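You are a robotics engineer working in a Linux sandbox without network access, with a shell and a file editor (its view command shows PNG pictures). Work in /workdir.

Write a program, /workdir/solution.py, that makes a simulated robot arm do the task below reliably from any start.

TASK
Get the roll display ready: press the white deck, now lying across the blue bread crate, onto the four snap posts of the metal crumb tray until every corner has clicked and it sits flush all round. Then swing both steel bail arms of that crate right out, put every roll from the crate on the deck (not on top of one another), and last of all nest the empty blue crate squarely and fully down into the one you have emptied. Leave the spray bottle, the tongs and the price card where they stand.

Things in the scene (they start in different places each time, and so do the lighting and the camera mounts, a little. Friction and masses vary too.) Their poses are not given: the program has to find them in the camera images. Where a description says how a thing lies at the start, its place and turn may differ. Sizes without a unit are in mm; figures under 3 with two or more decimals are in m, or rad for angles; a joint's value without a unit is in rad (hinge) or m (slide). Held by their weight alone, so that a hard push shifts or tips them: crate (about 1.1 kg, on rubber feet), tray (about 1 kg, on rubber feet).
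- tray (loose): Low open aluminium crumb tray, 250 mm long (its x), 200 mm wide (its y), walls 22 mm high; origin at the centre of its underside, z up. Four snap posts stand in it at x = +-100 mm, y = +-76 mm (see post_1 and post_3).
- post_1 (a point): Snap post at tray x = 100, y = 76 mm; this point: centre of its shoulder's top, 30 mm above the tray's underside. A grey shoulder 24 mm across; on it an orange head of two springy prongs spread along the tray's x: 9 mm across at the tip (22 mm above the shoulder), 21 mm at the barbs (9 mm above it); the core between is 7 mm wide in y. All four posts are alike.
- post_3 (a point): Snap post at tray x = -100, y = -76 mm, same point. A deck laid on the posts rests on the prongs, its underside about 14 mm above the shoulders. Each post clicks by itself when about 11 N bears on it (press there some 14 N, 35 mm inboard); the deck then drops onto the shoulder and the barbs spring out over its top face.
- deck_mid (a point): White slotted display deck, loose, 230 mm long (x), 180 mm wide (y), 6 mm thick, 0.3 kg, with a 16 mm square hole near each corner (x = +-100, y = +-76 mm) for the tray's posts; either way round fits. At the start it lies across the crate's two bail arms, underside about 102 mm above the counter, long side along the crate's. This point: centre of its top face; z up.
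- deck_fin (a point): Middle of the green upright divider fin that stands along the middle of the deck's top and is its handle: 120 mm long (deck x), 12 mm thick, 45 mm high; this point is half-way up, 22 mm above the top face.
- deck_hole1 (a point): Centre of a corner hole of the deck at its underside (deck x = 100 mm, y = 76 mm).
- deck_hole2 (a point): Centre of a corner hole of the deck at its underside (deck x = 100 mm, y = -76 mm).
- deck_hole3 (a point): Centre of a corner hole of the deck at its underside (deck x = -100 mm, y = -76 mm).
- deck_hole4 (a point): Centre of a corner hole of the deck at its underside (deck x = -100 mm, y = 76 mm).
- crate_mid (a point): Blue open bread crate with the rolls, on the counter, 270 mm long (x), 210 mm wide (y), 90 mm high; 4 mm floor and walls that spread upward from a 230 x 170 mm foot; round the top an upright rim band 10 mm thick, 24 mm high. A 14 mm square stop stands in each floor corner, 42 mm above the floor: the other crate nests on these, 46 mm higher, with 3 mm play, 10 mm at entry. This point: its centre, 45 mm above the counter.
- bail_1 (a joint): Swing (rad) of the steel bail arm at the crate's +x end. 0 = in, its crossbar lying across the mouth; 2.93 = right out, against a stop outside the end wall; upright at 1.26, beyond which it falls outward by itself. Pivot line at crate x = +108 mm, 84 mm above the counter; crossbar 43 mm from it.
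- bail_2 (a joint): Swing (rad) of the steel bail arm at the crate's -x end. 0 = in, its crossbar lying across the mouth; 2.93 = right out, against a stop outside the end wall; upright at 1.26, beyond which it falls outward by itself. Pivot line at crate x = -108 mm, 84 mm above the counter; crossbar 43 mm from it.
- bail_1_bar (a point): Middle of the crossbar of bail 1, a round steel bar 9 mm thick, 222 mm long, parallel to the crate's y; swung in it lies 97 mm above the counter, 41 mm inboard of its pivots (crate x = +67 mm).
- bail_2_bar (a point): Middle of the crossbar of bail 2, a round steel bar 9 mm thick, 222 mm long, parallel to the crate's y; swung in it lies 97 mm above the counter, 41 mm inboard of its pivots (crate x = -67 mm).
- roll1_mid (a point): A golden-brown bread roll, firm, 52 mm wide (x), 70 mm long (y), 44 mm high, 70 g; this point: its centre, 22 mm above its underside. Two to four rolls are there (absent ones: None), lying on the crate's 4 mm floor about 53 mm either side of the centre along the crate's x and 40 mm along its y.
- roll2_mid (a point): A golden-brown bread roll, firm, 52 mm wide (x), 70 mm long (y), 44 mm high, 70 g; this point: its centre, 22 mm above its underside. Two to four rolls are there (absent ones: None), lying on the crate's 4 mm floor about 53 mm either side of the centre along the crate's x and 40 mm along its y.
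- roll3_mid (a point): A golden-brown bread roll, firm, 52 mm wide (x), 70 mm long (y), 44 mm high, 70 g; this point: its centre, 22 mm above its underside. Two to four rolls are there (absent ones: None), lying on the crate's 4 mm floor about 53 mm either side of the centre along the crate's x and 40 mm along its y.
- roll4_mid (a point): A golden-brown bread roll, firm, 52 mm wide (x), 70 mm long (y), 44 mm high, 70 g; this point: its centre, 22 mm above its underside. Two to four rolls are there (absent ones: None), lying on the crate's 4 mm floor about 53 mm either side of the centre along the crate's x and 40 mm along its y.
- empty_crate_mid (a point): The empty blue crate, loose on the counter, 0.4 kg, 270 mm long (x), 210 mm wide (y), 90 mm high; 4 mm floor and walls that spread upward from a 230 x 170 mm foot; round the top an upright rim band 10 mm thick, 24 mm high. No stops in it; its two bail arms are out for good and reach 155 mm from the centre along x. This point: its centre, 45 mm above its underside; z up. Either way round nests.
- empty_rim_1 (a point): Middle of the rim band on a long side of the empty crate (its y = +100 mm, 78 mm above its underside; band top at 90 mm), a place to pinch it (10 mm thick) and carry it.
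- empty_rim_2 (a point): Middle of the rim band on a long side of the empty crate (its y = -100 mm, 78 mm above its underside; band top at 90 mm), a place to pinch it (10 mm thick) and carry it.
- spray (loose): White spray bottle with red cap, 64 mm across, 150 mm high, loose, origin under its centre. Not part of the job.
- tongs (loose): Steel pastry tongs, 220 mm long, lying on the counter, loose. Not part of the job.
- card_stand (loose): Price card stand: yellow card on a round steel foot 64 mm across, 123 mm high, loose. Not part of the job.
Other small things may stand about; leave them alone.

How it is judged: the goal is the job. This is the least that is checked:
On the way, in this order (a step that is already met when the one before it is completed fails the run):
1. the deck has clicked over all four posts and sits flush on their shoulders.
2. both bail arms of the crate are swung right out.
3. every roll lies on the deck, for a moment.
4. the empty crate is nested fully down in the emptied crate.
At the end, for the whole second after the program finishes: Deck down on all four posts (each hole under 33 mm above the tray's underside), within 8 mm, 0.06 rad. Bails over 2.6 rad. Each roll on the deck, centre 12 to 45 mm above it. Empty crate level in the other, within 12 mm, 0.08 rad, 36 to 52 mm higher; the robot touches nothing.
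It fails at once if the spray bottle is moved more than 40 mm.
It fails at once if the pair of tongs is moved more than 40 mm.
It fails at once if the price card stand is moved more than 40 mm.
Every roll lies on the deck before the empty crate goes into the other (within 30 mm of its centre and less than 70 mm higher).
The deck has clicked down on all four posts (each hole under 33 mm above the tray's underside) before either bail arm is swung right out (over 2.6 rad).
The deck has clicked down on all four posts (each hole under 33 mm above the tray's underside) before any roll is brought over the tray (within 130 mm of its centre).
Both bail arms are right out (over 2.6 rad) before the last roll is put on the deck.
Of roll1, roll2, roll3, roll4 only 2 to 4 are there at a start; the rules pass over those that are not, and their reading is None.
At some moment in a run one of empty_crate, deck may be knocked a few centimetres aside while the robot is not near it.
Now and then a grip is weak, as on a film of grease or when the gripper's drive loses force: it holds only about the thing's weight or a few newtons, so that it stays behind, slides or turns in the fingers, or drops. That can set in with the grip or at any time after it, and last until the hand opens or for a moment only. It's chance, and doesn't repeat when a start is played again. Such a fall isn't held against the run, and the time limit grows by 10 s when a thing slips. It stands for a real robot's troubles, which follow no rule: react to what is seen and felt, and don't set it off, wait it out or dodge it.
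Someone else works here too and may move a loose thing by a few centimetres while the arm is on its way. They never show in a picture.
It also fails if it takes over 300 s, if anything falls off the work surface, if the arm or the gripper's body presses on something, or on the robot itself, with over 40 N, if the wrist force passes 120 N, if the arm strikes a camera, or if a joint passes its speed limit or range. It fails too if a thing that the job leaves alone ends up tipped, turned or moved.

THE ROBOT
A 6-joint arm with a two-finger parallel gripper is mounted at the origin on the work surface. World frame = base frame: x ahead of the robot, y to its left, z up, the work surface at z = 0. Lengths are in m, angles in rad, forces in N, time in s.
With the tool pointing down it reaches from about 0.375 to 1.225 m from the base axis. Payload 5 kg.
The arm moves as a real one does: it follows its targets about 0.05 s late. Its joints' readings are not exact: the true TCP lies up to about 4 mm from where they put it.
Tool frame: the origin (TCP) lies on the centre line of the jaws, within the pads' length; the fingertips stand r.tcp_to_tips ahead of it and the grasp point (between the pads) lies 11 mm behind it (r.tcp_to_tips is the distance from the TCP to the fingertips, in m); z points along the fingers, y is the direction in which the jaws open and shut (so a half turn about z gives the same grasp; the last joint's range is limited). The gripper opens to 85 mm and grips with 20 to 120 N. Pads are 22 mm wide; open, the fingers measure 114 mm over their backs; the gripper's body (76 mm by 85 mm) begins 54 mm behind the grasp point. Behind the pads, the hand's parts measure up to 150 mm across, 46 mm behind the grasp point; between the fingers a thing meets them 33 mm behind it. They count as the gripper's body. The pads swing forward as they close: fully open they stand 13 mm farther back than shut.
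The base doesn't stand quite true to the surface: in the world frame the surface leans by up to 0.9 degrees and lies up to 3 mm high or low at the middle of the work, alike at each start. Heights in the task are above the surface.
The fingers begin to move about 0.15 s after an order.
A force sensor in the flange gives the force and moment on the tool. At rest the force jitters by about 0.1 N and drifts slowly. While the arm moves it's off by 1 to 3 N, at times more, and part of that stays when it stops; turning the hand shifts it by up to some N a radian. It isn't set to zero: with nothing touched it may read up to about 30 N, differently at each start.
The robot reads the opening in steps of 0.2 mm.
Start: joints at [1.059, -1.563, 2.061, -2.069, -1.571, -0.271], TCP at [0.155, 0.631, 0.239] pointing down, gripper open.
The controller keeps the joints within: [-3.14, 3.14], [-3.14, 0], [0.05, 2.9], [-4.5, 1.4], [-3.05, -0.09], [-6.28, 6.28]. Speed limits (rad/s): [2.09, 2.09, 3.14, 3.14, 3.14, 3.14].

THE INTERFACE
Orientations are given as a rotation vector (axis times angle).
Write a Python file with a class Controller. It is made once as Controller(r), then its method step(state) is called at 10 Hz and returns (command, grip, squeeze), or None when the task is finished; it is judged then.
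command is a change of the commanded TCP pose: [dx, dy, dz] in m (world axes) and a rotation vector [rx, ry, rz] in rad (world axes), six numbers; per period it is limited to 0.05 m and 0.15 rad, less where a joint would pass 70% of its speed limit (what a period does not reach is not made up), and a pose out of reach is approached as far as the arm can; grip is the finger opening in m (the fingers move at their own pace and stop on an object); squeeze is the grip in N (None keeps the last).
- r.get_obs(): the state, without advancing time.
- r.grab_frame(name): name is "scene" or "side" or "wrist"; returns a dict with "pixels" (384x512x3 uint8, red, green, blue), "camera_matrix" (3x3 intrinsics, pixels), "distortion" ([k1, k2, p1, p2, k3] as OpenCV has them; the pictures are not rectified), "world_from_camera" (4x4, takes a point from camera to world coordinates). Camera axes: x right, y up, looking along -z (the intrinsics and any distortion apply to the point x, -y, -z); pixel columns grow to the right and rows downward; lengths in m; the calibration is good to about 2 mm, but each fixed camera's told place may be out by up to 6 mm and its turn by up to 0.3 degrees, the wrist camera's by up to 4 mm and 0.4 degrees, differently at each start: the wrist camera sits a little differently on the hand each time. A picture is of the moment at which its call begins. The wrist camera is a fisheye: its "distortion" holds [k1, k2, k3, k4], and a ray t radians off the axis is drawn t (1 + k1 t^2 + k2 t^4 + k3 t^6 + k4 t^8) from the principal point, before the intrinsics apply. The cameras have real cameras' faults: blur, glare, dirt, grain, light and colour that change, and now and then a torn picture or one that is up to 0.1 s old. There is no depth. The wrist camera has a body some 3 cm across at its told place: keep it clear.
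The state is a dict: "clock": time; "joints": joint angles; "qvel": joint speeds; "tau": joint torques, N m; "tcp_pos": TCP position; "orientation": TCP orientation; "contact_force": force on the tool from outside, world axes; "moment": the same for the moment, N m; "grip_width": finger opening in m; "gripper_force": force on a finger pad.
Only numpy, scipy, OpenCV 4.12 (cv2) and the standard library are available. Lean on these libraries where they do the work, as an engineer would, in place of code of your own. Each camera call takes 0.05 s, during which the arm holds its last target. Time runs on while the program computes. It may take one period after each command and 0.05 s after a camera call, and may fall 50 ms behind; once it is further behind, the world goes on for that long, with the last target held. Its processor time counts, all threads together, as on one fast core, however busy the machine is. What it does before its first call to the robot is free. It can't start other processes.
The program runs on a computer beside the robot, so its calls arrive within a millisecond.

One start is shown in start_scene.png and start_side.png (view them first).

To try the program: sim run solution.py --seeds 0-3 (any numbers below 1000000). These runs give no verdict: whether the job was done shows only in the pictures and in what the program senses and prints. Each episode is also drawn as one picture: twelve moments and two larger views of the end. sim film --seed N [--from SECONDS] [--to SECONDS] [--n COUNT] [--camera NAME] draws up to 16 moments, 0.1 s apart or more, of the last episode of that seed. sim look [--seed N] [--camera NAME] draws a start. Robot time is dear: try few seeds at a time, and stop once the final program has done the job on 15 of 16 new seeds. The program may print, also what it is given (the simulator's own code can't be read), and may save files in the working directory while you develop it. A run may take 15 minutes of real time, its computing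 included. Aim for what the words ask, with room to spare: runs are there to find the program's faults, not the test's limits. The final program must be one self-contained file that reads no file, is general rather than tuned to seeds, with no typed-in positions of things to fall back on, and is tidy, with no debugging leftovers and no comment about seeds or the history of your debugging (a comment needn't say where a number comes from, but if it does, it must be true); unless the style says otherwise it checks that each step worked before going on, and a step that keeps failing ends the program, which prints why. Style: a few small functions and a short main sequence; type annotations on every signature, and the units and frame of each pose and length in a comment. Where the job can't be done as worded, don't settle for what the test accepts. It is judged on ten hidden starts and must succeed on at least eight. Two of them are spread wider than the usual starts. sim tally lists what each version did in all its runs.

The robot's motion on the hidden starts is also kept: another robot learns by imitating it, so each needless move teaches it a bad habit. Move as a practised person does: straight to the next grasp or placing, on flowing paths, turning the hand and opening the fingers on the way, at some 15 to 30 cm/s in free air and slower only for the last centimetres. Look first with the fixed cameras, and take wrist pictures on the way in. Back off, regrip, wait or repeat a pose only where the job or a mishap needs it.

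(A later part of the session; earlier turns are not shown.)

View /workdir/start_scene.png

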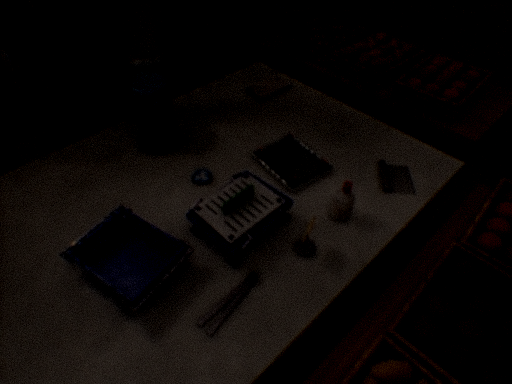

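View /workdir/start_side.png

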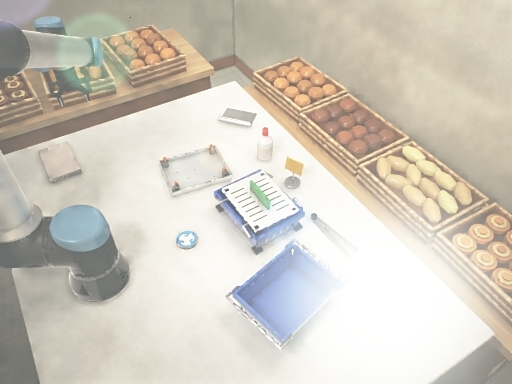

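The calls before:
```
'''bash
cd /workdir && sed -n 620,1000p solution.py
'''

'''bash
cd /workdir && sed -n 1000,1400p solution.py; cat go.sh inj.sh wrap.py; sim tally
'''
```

```text
    def stroke(self, goal: Array, speed: float, ramp: int = RAMP) -> None:
        """Lay a smooth stroke to `goal` over what is left of the plan; it turns early on."""
        change = self.route(goal)[1]
        travel, turn = norm(change[:3]) / speed, norm(change[3:]) / TURN_SPEED  # s
        for axes, time in (((1, 0), max(travel, turn)), ((0, 1), max(0.6 * travel, turn))):
            profile = np.convolve(np.ones(int(time / PERIOD) + 1), np.ones(ramp))
            self.add(np.outer(profile / profile.sum(), change * np.repeat(axes, 3)))

    def halt(self) -> None:
        """Drop the plan and stay where the hand is, which also takes off any pressure."""
        self.plan = self.plan[:0]
        self.stroke(self.hand, FAST, ramp=1)

    def run(self, until: int = 0, *watchers: Callable[[], None]) -> Steps:
        """Follow the plan until `until` periods of it are left, calling `watchers` every period."""
        calm = self.force  # follows the sensor's slow drift as the hand turns
        while len(self.plan) > until:
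            yield
            if norm(self.force - calm) > BUMP:
                raise Mishap("the hand ran into something")
            calm += np.clip(self.force - calm, -3, 3)
            for watcher in watchers:
                watcher()

    def move(self, goal: Array, speed: float = FAST, *watchers: Callable[[], None]) -> Steps:
        """Head for `goal`; returns as the hand starts to slow down, so the next stroke blends in."""
        self.stroke(goal, speed)
        yield from self.run(RAMP - 1, *watchers)

    def trace(self, path: Sequence[Array], *watchers: Callable[[], None]) -> Steps:
        """Pass through one hand pose of `path` per period; they share the hand's orientation."""
        shifts = np.diff([frame[:3, 3] for frame in path], axis=0)
        self.add(np.pad(shifts, ((0, 0), (0, 3))))
        yield from self.run(2, *watchers)

    def steer(self, goal: Array) -> None:
        """Bend the stroke under way so that it ends at `goal`."""
        change = self.route(goal)[1]
        periods = max(min(len(self.plan), RAMP), int(norm(change[:3]) / EASY / PERIOD) + 1)
        self.add(np.tile(change / periods, (periods, 1)))

    def grip(self, opening: float, squeeze: float | None = None) -> Steps:
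        """Set the fingers going and wait until they are there or have stopped."""
        self.opening, self.squeeze = opening, squeeze or self.squeeze
        for period in range(20):
            before = self.width
            yield
            stopped = period >= 2 and abs(self.width - before) < 0.0005
            if stopped or abs(self.width - opening) < 0.004:
                return

    def press(self, limit: float, depth: float, speed: float) -> Steps:
        """Go down until `limit` N push back, `depth` m at most, giving way to sideways forces."""
        floor = self.hand[2, 3] - depth
        while self.force[2] < limit and self.hand[2, 3] > floor:
            side = self.force[:2] * max(0, 1 - 2.5 / (norm(self.force[:2]) + 1e-6))
            drop = speed * PERIOD * np.clip(1.3 - self.force[2] / limit, 0.3, 1)
            self.add(np.r_[np.clip(side / 15000, -0.001, 0.001), -drop, 0, 0, 0][None])
            yield


# ---------------------------------------------------------------- the job

class Job:
    """What is known of the scene, and the steps of the task."""

    def __init__(self, arm: Arm) -> None:
        self.arm = arm
        views = [arm.look(camera, frames=3) for camera in ("side", "scene")]
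        deck = search_counter([FIN], views, DECK_ON_CRATE, [])
        empty = search_counter([CRATE], views, 0, [deck])
        tray = search_counter([HEADS, SHOULDERS], views, 0, [deck, empty])
        self.deck, self.tray = Track(SLOTS, deck, lying(0.008, 0.03)), Track(HEADS, tray, lying(0.006, 0.01))
        self.crate, self.empty = (Track(CRATE, at_height(f, 0), lying(0.01, 0.02)) for f in (deck, empty))
        self.troubled: set[str] = set()  # the steps that have had a mishap
        self.careful = False            # the present step is one of them
        self.held: Held | None = None
        self.lost: Array | None = None  # last pose of a thing that has to be looked for
        self.waiting: list[Track] = []  # the rolls still to be moved
        self.rolls = 0                  # how many there were when one was last lifted
        self.tried: list[Array] = []    # spots where the roll in hand met something, deck frame
        self.laid: list[Array] = []     # poses of the rolls on the deck, deck frame

    def run(self) -> Steps:
        yield from self.attempt("fit the deck", self.fit_deck)
        self.crate, self.empty = self.standing(self.crate), self.standing(self.empty)
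        for end in sorted((1, -1), key=lambda e: apart(self.crate.frame @ bar_at(e, 0), self.arm.goal)):
            yield from self.attempt("swing a bail out", self.swing_bail, end)
        while self.waiting or not (yield from self.attempt("check the crate", self.crate_is_empty)):
            yield from self.attempt("move a roll", self.move_roll)
        yield from self.attempt("nest the empty crate", self.nest_crate)

    def attempt(self, name: str, step: Callable[..., Steps], *args: Any) -> Steps:
        """Run a step, again after a mishap; a step that keeps failing ends the program."""
        for _ in range(TRIES):
            self.careful = name in self.troubled
            try:
                return (yield from step(*args))
            except Mishap as mishap:
                print(f"{self.arm.state['clock']:.1f} s, trying to {name}: {mishap}")
                self.troubled.add(name)
                yield from self.back_off()
        raise Mishap(f"could not {name} in {TRIES} tries")

    def back_off(self) -> Steps:
        """Rise clear of everything, opening the fingers first unless they hold something."""
        arm = self.arm
        arm.halt()
        if self.held is None:
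            yield from arm.grip(float(np.clip(arm.width + 0.012, 0.035, 0.085)))
        arm.stroke(at_height(arm.goal, max(arm.goal[2, 3], 0.2)), EASY)
        while len(arm.plan) >= RAMP:
            yield

    # -------- looking

    def on_counter(self, frame: Array, height: float = 0.0) -> Array:
        """The pose set level, `height` m above the counter, whose plane the tray gives."""
        x, y, _, yaw = coords(inv(self.tray.frame) @ frame)[:4]
        return self.tray.frame @ pose(x, y, height, yaw)

    def standing(self, crate: Track) -> Track:
        """A fresh track of a crate that stands on the counter."""
        return Track(CRATE, self.on_counter(crate.frame), lying(0.003, 0.005))

    def look(self) -> View:
        """A wrist picture. It updates the pose of what is held, and masks that and the laid rolls."""
        view, held = self.arm.look(), self.held
        for roll in self.laid:
            view.hide(self.deck.frame @ roll, rectangle(.031, .039, .03))
        if held and held.shape is SLOTS:
            held.observe(view)
        elif held and held.shape is CRATE and apart(view.hand @ held.frame, self.crate.frame) > 0.3:
            held.observe(view)  # only away from the other crate: blue on blue shows no edges
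        if held:
            bulk = {SLOTS: rectangle(.12, .095, 0), CRATE: rectangle(*WITH_BAILS, CRATE_RIM)}
            view.hide(view.hand @ held.frame, bulk.get(held.shape, rectangle(.031, .039, .03)))
        return view

    def confirm(self, track: Track) -> Steps:
        """Look until two pictures agree on where the thing is."""
        for _ in range(8):
            observe(track, self.look())
            if track.sure:
                return
            yield
        self.lost = track.frame
        raise Mishap("it is not to be seen where it should be")

    def watch(self, see: Callable[[View], None], goal: Callable[[], Array] | None = None,
              within: float = 1.0, every: int = 2) -> Callable[[], None]:
        """A watcher that, in a stroke's last `within` m, looks `every` so many periods and steers."""
        due = 0.0

        def watcher() -> None:
            nonlocal due
            if self.arm.state["clock"] >= due and apart(self.arm.hand, self.arm.goal) < within:
                due = self.arm.state["clock"] + every * PERIOD
                see(self.look())
                if goal:
                    self.arm.steer(goal())
        return watcher

    def look_from_above(self, spot: Array) -> Steps:
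        """Returns a picture taken with the camera high over `spot`."""
        yield from self.arm.move(pose(*spot[:2, 3], 0.28, coords(self.arm.goal)[3]) @ pose(x=-0.09))
        yield from self.arm.run()
        return self.look()

    def find_again(self, shape: Shape, heights: Sequence[float]) -> Steps:
        """Returns a fresh track of the lost deck or crate."""
        for x, y in ((0, 0), (0.08, 0.08), (-0.08, -0.08)):
            near = pose(x, y) @ self.lost
            frame = search_fallen(shape, (yield from self.look_from_above(near)), near, heights, self.crate.frame)
            if frame is not None:
                self.lost = None
                return Track(shape, frame, lying(0.01, 0.05))
        raise Mishap("it cannot be found again")

    # -------- reaching, holding and carrying

    def reach(self, track: Track, grasp: Callable[[], Array], opening: float,
              standoffs: Sequence[float], also: Track | None = None) -> Steps:
        """Bring the open hand to `grasp`, along the fingers from the first of `standoffs` (m).

        The thing may be moved at any time, so the hand passes each standoff only once a picture
        has confirmed its pose. The track `also` is updated from the same pictures.
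        """
        arm = self.arm

        def see(view: View) -> None:
            observe(track, view)
            if also and apart(view.hand, track.frame) < 0.06:
                observe(also, view)

        def hover() -> Array:
            return grasp() @ pose(z=standoff)
        arm.opening = opening
        for standoff, speed in zip(standoffs, (FAST, EASY)):
            yield from arm.move(hover(), speed, self.watch(see, hover, 0.12 if track.shape in ROLLS else 0.22))
            while not track.sure or apart(arm.hand, arm.goal) > 0.025:
                yield
                yield from self.confirm(track)
                arm.steer(hover())
        yield from arm.move(grasp(), SLOW if self.careful else 0.12)
        yield from arm.run(1)

    def pinch(self, track: Track, thickness: float, squeeze: float) -> Steps:
        """Close the fingers on a part of the thing that is `thickness` m thick."""
        arm = self.arm
        yield from arm.grip(0.0, squeeze)
        if not 0.6 * thickness < arm.width < 1.3 * thickness + 0.003:
            self.lost = track.frame
            raise Mishap(f"the fingers closed to {arm.width * 1000:.0f} mm")
        self.held = Held(track.shape, inv(arm.hand) @ track.frame, arm.width)

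    def check_hold(self) -> None:
        if self.arm.width < 0.75 * self.held.width:
            self.lost, self.held = self.arm.hand @ self.held.frame, None
            raise Mishap("it slipped out of the fingers")
        if self.held.askew:
            raise Mishap("it has turned in the fingers")

    def hand_for(self, frame: Array) -> Array:
        """The hand pose that puts the thing in the fingers at `frame`."""
        return frame @ inv(self.held.frame)

    def carry(self, place: Callable[[], Array], speed: float, to: Track | None = None) -> Steps:
        """Take the thing in the fingers towards `place`, following it and the track `to`."""
        def goal() -> Array:
            return self.hand_for(place())

        def see(view: View) -> None:
            if to and apart(view.hand @ self.held.frame, to.frame) > 0.09:
                observe(to, view)
        yield from self.arm.move(goal(), speed, self.check_hold, self.watch(see, goal, every=1 if to is self.tray else 2))

    def lift(self, height: float, speed: float, to: Track) -> Steps:
        """Raise the thing in the fingers to world height `height` m, looking ahead at `to`."""
        arm = self.arm
        rise = max(height - (arm.goal @ self.held.frame)[2, 3], 0)
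        yield from arm.move(raised(arm.goal, rise), speed, self.check_hold,
                            self.watch(lambda view: observe(to, view)))

    def step_back(self, over: Array) -> Steps:
        """Carry what is held to above `over`, from where it no longer hides its destination."""
        frame = at_height(self.arm.goal @ self.held.frame, OVER_ALL)
        frame[:2, 3] = over[:2, 3]
        yield from self.carry(lambda: frame, FAST)

    def put_back(self, origin: Array) -> Steps:
        """Set what hangs askew down where it came from, so that it can be gripped afresh."""
        arm = self.arm
        yield from arm.move(at_height(origin @ inv(self.held.gripped), arm.goal[2, 3]), EASY)
        yield from arm.run()
        arm.tare()
        yield from arm.press(15, arm.hand[2, 3] - 0.03, 0.03)
        self.lost = origin
        yield from self.release(0.06, 0.1)

    def set_down(self, limit: float, depth: float, speed: float) -> Steps:
        """Finish the plan, then lower what is held until it is felt to touch; returns its pose."""
        yield from self.arm.run(0, self.check_hold)
        self.arm.tare()
        yield from self.arm.press(limit, depth, speed)
        self.check_hold()
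        return self.arm.hand @ self.held.frame

    def release(self, opening: float, rise: float) -> Steps:
        self.held = None
        self.arm.halt()
        yield from self.arm.grip(opening)
        yield from self.arm.move(raised(self.arm.goal, rise))

    # -------- the deck

    def fit_deck(self) -> Steps:
        if self.held and self.held.askew:
            yield from self.put_back(self.deck.frame)
        if self.lost is not None:
            self.deck = yield from self.find_again(SLOTS, (0.108, 0.055, 0.08, 0.03, 0.006))
        if self.held is None and not self.deck_on_posts():
            yield from self.take_deck()
        if self.held:
            if self.careful:  # the tray may have been moved too
                yield from self.step_back(self.crate.frame)
                self.tray = Track(HEADS, self.tray.frame, lying(0.003, 0.005))
            yield from self.bring_deck()
            yield from self.snap_deck()
        yield from self.seat_corners()

    def deck_on_posts(self) -> bool:
        x, y, z, yaw = coords(inv(self.tray.frame) @ self.deck.frame)[:4]
        return np.hypot(x, y) < 0.007 and abs(np.sin(yaw)) < 0.04 and z < POST_TIPS - 0.004

    def take_deck(self) -> Steps:
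        """Grip the fin with the camera facing the tray, which is then in sight while lifting."""
        towards = (self.tray.frame - self.deck.frame)[:3, 3]
        offset = max(both_ways(pose(z=0.013)), key=lambda o: (self.deck.frame @ o)[:3, 0] @ towards)
        yield from self.reach(self.deck, lambda: self.deck.frame @ offset, 0.045, (0.11, 0.055), self.tray)
        yield from self.pinch(self.deck, 0.012, 70)
        yield from self.lift(OVER_ALL + 0.015, EASY, self.tray)

    def bring_deck(self) -> Steps:
        """Carry the deck to just above the posts, measuring both and the camera's mount."""
        arm = self.arm

        def cost(turn: Array) -> float:  # the deck hides less on the side where the camera sits
            hand = self.hand_for(self.tray.frame @ turn)
            return arm.effort(hand) + 0.5 * np.sign(hand[:3, 1] @ (hand - arm.hand)[:3, 3])
        turn = min(both_ways(pose()), key=cost)
        squared = self.hand_for(self.tray.frame @ turn)
        squared[:3, 3] = arm.goal[:3, 3]
        arm.stroke(squared, FAST)  # turning first lets the last pictures be taken at the final heading
        yield from arm.run(10, self.check_hold, self.watch(lambda view: observe(self.tray, view)))
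        yield from self.carry(lambda: self.tray.frame @ turn @ pose(z=OVER_ALL), FAST, self.tray)
        if not self.tray.sightings:
            raise Mishap("the tray's posts were not seen")
        if np.allclose(arm.mount, np.eye(4)):
            arm.mount = adjust([self.deck, self.tray], arm.mount, free_mount=True)
        self.tray = Track(HEADS, self.tray.frame, np.array([.01, .01, 3e-4, 1e-3, 1e-3, .003]),
                          self.tray.sightings[-3:])
        adjust([self.tray], arm.mount)
        yield from self.carry(lambda: self.tray.frame @ turn @ pose(z=POST_TIPS + 0.007), FAST)

    def snap_deck(self) -> Steps:
        """Lower the deck onto the prongs, then push with more force than all four take."""
        arm = self.arm
        deck = yield from self.set_down(18, 0.04, 0.025)
        print("contact", coords(inv(self.tray.frame) @ deck).round(4), arm.force.round(1))
        if (inv(self.tray.frame) @ deck)[2, 3] > POST_TIPS - 0.0075:
            raise Mishap("the deck sits on the posts' tips")
        yield from arm.press(55, 0.025, 0.015)
        print("pressed", coords(inv(self.tray.frame) @ arm.hand @ self.held.frame).round(4), arm.force.round(1))
        self.deck = Track(SLOTS, arm.hand @ self.held.frame, lying(0.01, 0.05))
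        yield from self.release(0.04, 0.125)

    def seat_corners(self) -> Steps:
        """See that every corner is down, and press with shut fingers beside any that is not."""
        arm = self.arm
        for _ in range(6):
            yield from self.confirm(self.deck)
            if not self.deck_on_posts():
                raise Mishap("the deck is not on the posts")
            in_tray = inv(self.tray.frame) @ self.deck.frame
            print("seated", coords(in_tray).round(4))
            height, x, y = max(((in_tray @ pose(*corner))[2, 3], *corner) for corner in CORNERS)
            if height < DECK_ON_TRAY + 0.0045:
                return
            spot = self.deck.frame @ pose(0.76 * x, 0.68 * y, 0.016)
            spot = pose(*spot[:3, 3], coords(arm.goal)[3])
            arm.opening = 0.0
            yield from arm.move(raised(spot, 0.09))
            yield from arm.move(spot, EASY)
            yield from arm.run()
            arm.tare()
            yield from arm.press(24, 0.035, 0.02)
            self.deck = Track(SLOTS, self.deck.frame, self.deck.play)
            yield from self.release(0.0, 0.13)
        raise Mishap("a corner will not click")

    # -------- the bails

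    def swing_bail(self, end: int) -> Steps:
        """Sweep the bar up and over with one slanted pad; a pinched bar would drag the crate."""
        arm, opening = self.arm, 0.04
        self.crate, self.lost = self.standing(self.crate), None
        pad = pose(pitch=-end * 0.3) @ pose(end * (opening / 2 - 0.0045), 0, -0.008, np.pi / 2)
        pad = min(both_ways(pad), key=lambda p: arm.effort(self.crate.frame @ p))

        def hand_at(swing: float) -> Array:  # the pad rises faster than the bar, so friction helps
            bar = bar_at(end, swing)
            return self.crate.frame @ raised(bar, 0.25 * (bar - bar_at(end, 0))[2, 3]) @ pad
        yield from self.reach(self.crate, lambda: hand_at(-0.3), opening, (0.085,))
        yield from arm.trace([hand_at(0.75 - 1.05 * np.cos(t)) for t in np.linspace(0, np.pi, 12)])
        yield from arm.move(raised(arm.goal, 0.045))
        yield
        view = self.look()
        observe(self.crate, view)
        if bail_is_in(view, self.crate.frame, end):
            raise Mishap("the bail is still in")
```

```text
            raise Mishap("the bail is still in")
        self.waiting = self.rolls_in_crate(view)

    # -------- the rolls

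    def rolls_in_crate(self, view: View) -> list[Track]:
        return find_rolls(view, self.on_counter(self.crate.frame, CRATE_FLOOR), 0.1)

    def crate_is_empty(self) -> Steps:
        """Look into the crate while passing over it on the way to the empty one."""
        grasp = self.empty.frame @ self.rim_grasp()[0]
        self.crate = self.standing(self.crate)
        yield from self.arm.move(pose(*self.crate.frame[:2, 3], 0.2, coords(grasp)[3]), FAST,
                                 self.watch(lambda view: observe(self.crate, view), within=0.11))
        view = self.look()
        observe(self.crate, view)
        if not self.crate.sure:
            yield from self.confirm(self.crate)
        self.waiting = self.rolls_in_crate(view)
        return not self.waiting

    def move_roll(self) -> Steps:
        if self.held:
            yield from self.step_back(self.crate.frame)
        elif self.lost is not None:
            yield from self.find_roll()
        if self.held is None and self.waiting:
            yield from self.take_roll()
        if self.held:
            yield from self.lay_roll()

    def find_roll(self) -> Steps:
        """Take stock of the rolls after one was lost: in the crate, on the deck, on the counter."""
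        between, glimpsed = (self.crate.frame + self.deck.frame) / 2, []
        for spot in (self.crate.frame, between, self.deck.frame, self.lost):
            view = yield from self.look_from_above(spot)
            if spot is self.crate.frame:
                observe(self.crate, view)
                self.waiting = self.rolls_in_crate(view)
            observe(self.deck, view)
            for roll in find_rolls(view, self.deck.frame, 0.1):
                place = inv(self.deck.frame) @ roll.frame
                if np.all(np.abs(place[:2, 3]) < (0.1, 0.075)) and self.is_new(roll):
                    self.laid.append(place)
            loose = find_rolls(view, self.on_counter(between), 0.3)
            for roll in loose:  # only what lies on the counter stays put between two viewpoints
                if self.is_new(roll) and any(apart(roll.frame, g.frame) < 0.012 for g in glimpsed):
                    self.waiting.append(roll)
            glimpsed += loose
            if len(self.waiting) + len(self.laid) >= self.rolls:
                self.lost = None
                return
        raise Mishap("a roll is missing")

    def is_new(self, roll: Track) -> bool:
        known = [other.frame for other in self.waiting] + [self.deck.frame @ p for p in self.laid]
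        return all(apart(roll.frame, other) > 0.04 for other in known)

    def roll_grasp(self, roll: Track) -> Array:
        """Hand pose on a roll: jaws across it, leaning so that the knuckles clear the crate's rim."""
        along = np.linspace(-0.085, 0.085, 35)  # m along the jaws
        points = np.abs(apply(inv(self.crate.frame) @ roll.frame, np.outer(along, (1, 0, 0))))[:, :2]
        on_rim = along[np.any(points > MOUTH, axis=1) & np.all(points < WITH_BAILS, axis=1)]
        nearest = min(on_rim, key=abs, default=0.085)
        tilt = -np.sign(nearest) * min((0.085 - abs(nearest)) / 0.06, 0.55)
        return roll.frame @ pose(z=roll.shape.level, pitch=tilt) @ pose(z=-0.004, yaw=np.pi / 2)

    def neighbour(self, roll: Track) -> float:
        """Where along the roll's x (m) another roll leaves no room for a finger, or 0."""
        others = [(inv(roll.frame) @ other.frame)[:2, 3] for other in self.waiting if other is not roll]
        return min((x for x, y in others if abs(x) < 0.08 and abs(y) < 0.045), key=abs, default=0.0)

    def wedge_in(self, roll: Track, grasp: Array, opening: float) -> Steps:
        """Feel a fingertip into the groove between two rolls and push the neighbour aside."""
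        arm, beside = self.arm, self.neighbour(roll)
        hand = inv(roll.frame) @ grasp  # roll frame
        tip = apply(hand, np.array([0, np.sign(beside * hand[0, 1]) * (opening / 2 + 0.004), -0.005]))
        entry = pose(beside / 2 - tip[0], 0, 2 * roll.shape.level + 0.006 - tip[2]) @ hand
        yield from self.reach(roll, lambda: roll.frame @ entry, opening, (0.1, 0.015))
        grasp = roll.frame @ hand
        arm.tare()
        yield from arm.press(3, arm.goal[2, 3] - grasp[2, 3], 0.015)
        arm.halt()
        yield from arm.move(at_height(grasp, arm.goal[2, 3]), 0.02)
        yield from arm.run()
        yield from arm.press(12, arm.goal[2, 3] - grasp[2, 3], 0.025)

    def take_roll(self) -> Steps:
        arm = self.arm
        roll = min(self.waiting, key=lambda r: apart(r.frame, arm.goal) if not self.neighbour(r)
                   else 2 - apart(r.frame, self.crate.frame))  # of a pair, the one nearer the wall
        self.lost, width = roll.frame, np.ptp(roll.shape.parts[0][:, 0])
        turn = min(both_ways(pose()), key=lambda t: arm.effort(self.roll_grasp(roll) @ t))
        if self.neighbour(roll):
            yield from self.wedge_in(roll, self.roll_grasp(roll) @ turn, width + 0.02)
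        else:
            yield from self.reach(roll, lambda: self.roll_grasp(roll) @ turn, width + 0.02,
                                  (0.13, 0.028 + roll.shape.level))
        yield from self.pinch(roll, width, 25)
        self.held.gripped = inv(pose(z=roll.shape.level - 0.004, yaw=np.pi / 2) @ turn)  # squared by the pads
        self.waiting = [other for other in self.waiting if apart(other.frame, roll.frame) > 0.03]
        self.lost, self.rolls = None, len(self.laid) + len(self.waiting) + 1
        yield from arm.move(arm.goal @ pose(z=0.13), FAST, self.check_hold)

    def free_spot(self) -> Array:
        """Where the next roll goes, deck frame: across the deck and clear of the fin, the other
        rolls and the crate's bail, which may hang over the deck's edge."""
        def merit(spot: Array) -> float:
            gaps = [np.max(np.abs(spot - roll)[:2, 3] - (0.08, 0.072)) for roll in self.laid]
            ends = apply(inv(self.crate.frame) @ self.deck.frame @ spot, oval(.026, .035, 0))
            gaps.append(np.max(np.abs(ends[:, :2]) - WITH_BAILS, axis=1).min() - 0.006)
            tried = sum(np.allclose(spot[:2, 3], other[:2, 3]) for other in self.tried)
            order = apart(self.deck.frame @ spot, self.crate.frame) / 100  # the far side first
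            return min(gaps + [0]) - abs(abs(spot[0, 3]) - 0.044) / 15 - 0.01 * tried + order
        places = [(0.044, 0.049), (0.07, 0.049), (0, 0.049), (0.09, 0.028)]
        return max((pose(i * x, j * y) for x, y in places
                    for i, j in product((1, -1), repeat=2)), key=merit)

    def lay_roll(self) -> Steps:
        arm = self.arm
        self.deck = Track(SLOTS, self.on_counter(self.deck.frame, DECK_ON_TRAY), lying(0.002, 0.004))
        towards = (self.deck.frame - self.crate.frame)[:3, 3]  # the camera is to face the deck
        spot = max(both_ways(self.free_spot()), key=lambda s: self.hand_for(self.deck.frame @ s)[:3, 0] @ towards)
        self.tried.append(spot)

        def above(height: float) -> Array:
            return self.hand_for(self.deck.frame @ raised(spot, height))
        yield from arm.move(above(0.095), FAST, self.check_hold, self.watch(
            lambda view: observe(self.deck, view), lambda: above(0.095), 0.25))
        yield from arm.move(above(0.011), EASY, self.check_hold)
        resting = yield from self.set_down(2.5, 0.012, 0.02)
        self.tried = []
        yield from self.release(arm.width + 0.016, 0.115)
        for _ in range(3):
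            for roll in find_rolls(self.look(), self.deck.frame @ spot, 0.02):
                self.laid.append(inv(self.deck.frame) @ roll.frame)
                return
            yield
        self.lost = resting
        raise Mishap("the roll is not where it was laid")

    # -------- the empty crate

    def rim_grasp(self) -> tuple[Array, Array]:
        """The hand on the empty crate's rim (its frame), and that crate nested (other's frame)."""
        def cost(grasp: Array, seat: Array) -> float:
            start, end = self.empty.frame @ grasp, self.crate.frame @ seat @ grasp
            backwards = end[:3, 0] @ (end - start)[:3, 3] < 0   # the camera would not see ahead
            far_side = norm(end[:2, 3]) > norm(self.crate.frame[:2, 3])  # where other things stand
            cramped = min(norm(start[:2, 3]), norm(end[:2, 3])) < 0.385
            turn = norm(to_twist(inv(start) @ end)[3:])
            return self.arm.effort(start, end) + turn + backwards + 3 * far_side + 9 * cramped
        grasps = [grasp for y in (0.1, -0.1) for grasp in both_ways(pose(0, y, 0.076))]
        return min(product(grasps, both_ways(pose(z=NESTED))), key=lambda choice: cost(*choice))

    def is_nested(self) -> bool:
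        offset = inv(self.crate.frame) @ self.empty.frame
        x, y, z, yaw = coords(offset)[:4]
        print("nested?", coords(offset).round(4))
        return np.hypot(x, y) < 0.01 and -0.009 < z - NESTED < 0.006 and abs(np.sin(yaw)) < 0.05 and lean(offset) < 0.035

    def nest_crate(self) -> Steps:
        if self.held and self.held.askew:
            yield from self.put_back(self.empty.frame)
        if self.held:
            yield from self.step_back(self.crate.frame @ pose(x=0.36 * np.sign(
                -self.arm.goal[:3, 0] @ self.crate.frame[:3, 0])))
            self.crate = self.standing(self.crate)
            yield from self.confirm(self.crate)
        elif self.lost is not None:
            self.empty = yield from self.find_again(CRATE, (0, NESTED, 0.08, 0.025))
        if self.held is None and not self.is_nested():
            grasp = self.rim_grasp()[0]
            yield from self.reach(self.empty, lambda: self.empty.frame @ grasp, 0.04, (0.12, 0.04))
            yield from self.pinch(self.empty, 0.010, 100)
        if self.held:
            yield from self.lower_crate((yield from self.bring_crate()))
        yield from self.arm.run()
        yield from self.confirm(self.empty)
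        if not self.is_nested():
            raise Mishap("the crate is not squarely down")

    def bring_crate(self) -> Steps:
        """Carry the crate to just above the other's rim; returns its turn in the other's frame."""
        def cost(turn: Array) -> float:
            hand = self.hand_for(self.crate.frame @ turn)
            return self.arm.effort(hand) + 15 * norm(hand[:2, 3])
        glimpse = self.standing(self.crate)  # seen at a slant, so good only for telling a move
        if apart(self.arm.goal @ self.held.frame, self.crate.frame) < 0.03:
            turn = min(both_ways(pose()), key=lambda t: self.arm.effort(self.hand_for(self.crate.frame @ t)))
            yield from self.lift(CRATE_RIM + 0.01, EASY, glimpse)
        else:
            turn = min(both_ways(pose()), key=cost)
            yield from self.lift(OVER_ALL + 0.01, FAST, glimpse)
            yield from self.carry(lambda: self.crate.frame @ turn @ pose(z=OVER_ALL), FAST, glimpse)
        if len(glimpse.sightings) > 1 and apart(glimpse.frame, self.crate.frame) > 0.018:
            self.crate = glimpse
        yield from self.carry(lambda: self.crate.frame @ turn @ pose(z=CRATE_RIM + 0.008), EASY)
        return turn

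    def lower_crate(self, turn: Array) -> Steps:
        """Feel the way past the rim, let the walls guide the crate, and set it on the stops."""
        arm = self.arm

        def height() -> float:
            return (inv(self.crate.frame) @ arm.hand @ self.held.frame)[2, 3]
        yield from self.set_down(15, 0.014, 0.032)
        if arm.force[2] >= 15:
            raise Mishap("the crate came down on the other's rim")
        yield from arm.press(20, height() - NESTED - 0.012, 0.06)
        yield from arm.press(20, height() - NESTED + 0.01, 0.018)
        self.check_hold()
        self.empty = Track(CRATE, arm.hand @ self.held.frame, lying(0.01, 0.05))
        print("crate down", coords(inv(self.crate.frame) @ self.empty.frame).round(4), arm.force.round(1))
        yield from self.release(0.03, 0.1)


class Controller:
    def __init__(self, r: Any) -> None:
        self.arm = Arm(r)
        self.job = Job(self.arm)
        self.steps = self.job.run()

    def step(self, state: dict) -> tuple[Array, float, float] | None:
        self.arm.state = state
        try:
            next(self.steps)
        except StopIteration:
            return None
        except Mishap as mishap:
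            print(f"Stopping: {mishap}")
            return None
        return self.arm.command(), self.arm.opening, self.arm.squeeze
#!/bin/bash
cd /workdir; cat solution.py wrap.py > logged.py; sim run logged.py --seeds $1
#!/bin/bash
cd /workdir; (cat solution.py wrap.py; echo "SALT=${3:-0}; WHICH=[$2]"; cat inject.py) > injected.py; sim run injected.py --seeds $1

# ---- dev logging (appended to a copy of the solution)
import pickle, time, os, traceback, hashlib
_Base=Controller; _log=dict(frames=[],steps=[],obs=[],say=[])
class _R:
    def __init__(s,r): s.r=r; s.tcp_to_tips=r.tcp_to_tips; s.st=None
    def get_obs(s): s.st=s.r.get_obs(); return s.st
    def grab_frame(s,n):
        f=s.r.grab_frame(n); _log['frames'].append(dict(f,name=n,state=s.st,pixels=cv2.imencode('.jpg',f['pixels'],[cv2.IMWRITE_JPEG_QUALITY,96,cv2.IMWRITE_JPEG_SAMPLING_FACTOR,cv2.IMWRITE_JPEG_SAMPLING_FACTOR_444])[1])); return f
_observe=observe
def observe(track,view,*a,**k):
    before=track.frame; t=time.process_time(); r=_observe(track,view,*a,**k)
    s=track.odd or (track.sightings[-1] if track.sightings and not track.misses else None)
    _log['obs'].append(dict(i=len(_log['frames'])-1,shape={id(SLOTS):'deck',id(HEADS):'tray',id(CRATE):'crate',id(ROLL):'roll',id(ROLLS[1]):'roll1',id(ROLLS[2]):'roll2'}[id(track.shape)],before=before,after=track.frame,single=None if track.misses or not s else s.frame,share=0 if track.misses or not s else s.share,n=0 if track.misses or not s else len(s.points),sure=track.sure,odd=track.odd is not None,dt=time.process_time()-t,mount=inv(view.told)@view.camera,clear=np.packbits(view.clear>0)))
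    return r
class Controller(_Base):
    def __init__(s,r): super().__init__(_R(r)); s.done={}; s.r0=_log['frames'][0]['world_from_camera'].tobytes(); np.set_printoptions(suppress=True)
    def step(s,st):
        try: out=super().step(st)
        except Exception: print(traceback.format_exc()); out=None
        g=s.steps; names=[]
        while g is not None and hasattr(g,'gi_code'): names.append(g.gi_code.co_name); g=g.gi_yieldfrom
        _log['steps'].append(dict(st=st,target=s.arm.target.copy(),force=s.arm.force,out=out,where='/'.join(names[2:]),held=None if s.job.held is None else s.job.held.frame,nf=len(_log['frames'])))
        k=hashlib.md5(s.r0).hexdigest()[:4]
        with open(f'/workdir/data/run_{k}.pkl','ab' if s.done else 'wb') as f:
            pickle.dump({n:v[s.done.get(n,0):] for n,v in _log.items()},f)
        if not s.done: print('log',k)
        s.done={n:len(v) for n,v in _log.items()}
        if out is None: print('mount',(to_twist(s.arm.mount)*[1e3,1e3,1e3,57.3,57.3,57.3]).round(2))
        return out
versions 1-1: 12 runs
version 2, ex1.py: 1 runs, on seeds 0; peak wrist force 7 N, highest fall 4 mm, largest shift of a thing to be left alone 0 mm
version 3, logged.py: 1 runs, on seeds 0; peak wrist force 98 N, highest fall 0 mm, largest shift of a thing to be left alone 0 mm
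version 4, logged.py: 1 runs, on seeds 0; peak wrist force 44 N, highest fall 3 mm, largest shift of a thing to be left alone 0 mm
version 5, logged.py: 1 runs, on seeds 0; peak wrist force 54 N, highest fall 0 mm, largest shift of a thing to be left alone 0 mm
version 6, logged.py: 2 runs, on seeds 0-1; peak wrist force 123 N, highest fall 1 mm, largest shift of a thing to be left alone 0 mm
version 7, logged.py: 3 runs, on seeds 0-2; peak wrist force 58 N, highest fall 1 mm, largest shift of a thing to be left alone 0 mm
version 8, logged.py: 4 runs, on seeds 0-3; peak wrist force 72 N, highest fall 1 mm, largest shift of a thing to be left alone 0 mm
version 9, logged.py: 8 runs, on seeds 3-10; peak wrist force 64 N, highest fall 3 mm, largest shift of a thing to be left alone 0 mm
version 10, cap.py: 36 runs, on seeds 100-135; peak wrist force 0 N, highest fall 0 mm, largest shift of a thing to be left alone 0 mm
version 11, injected.py: 4 runs, on seeds 130-133; peak wrist force 59 N, highest fall 121 mm, largest shift of a thing to be left alone 0 mm
version 12, injected.py: 4 runs, on seeds 130-133; peak wrist force 114 N, highest fall 92 mm, largest shift of a thing to be left alone 0 mm
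version 13, injected.py: 4 runs, on seeds 130-133; peak wrist force 93 N, highest fall 83 mm, largest shift of a thing to be left alone 0 mm
The program as it stands hasn't run.
```

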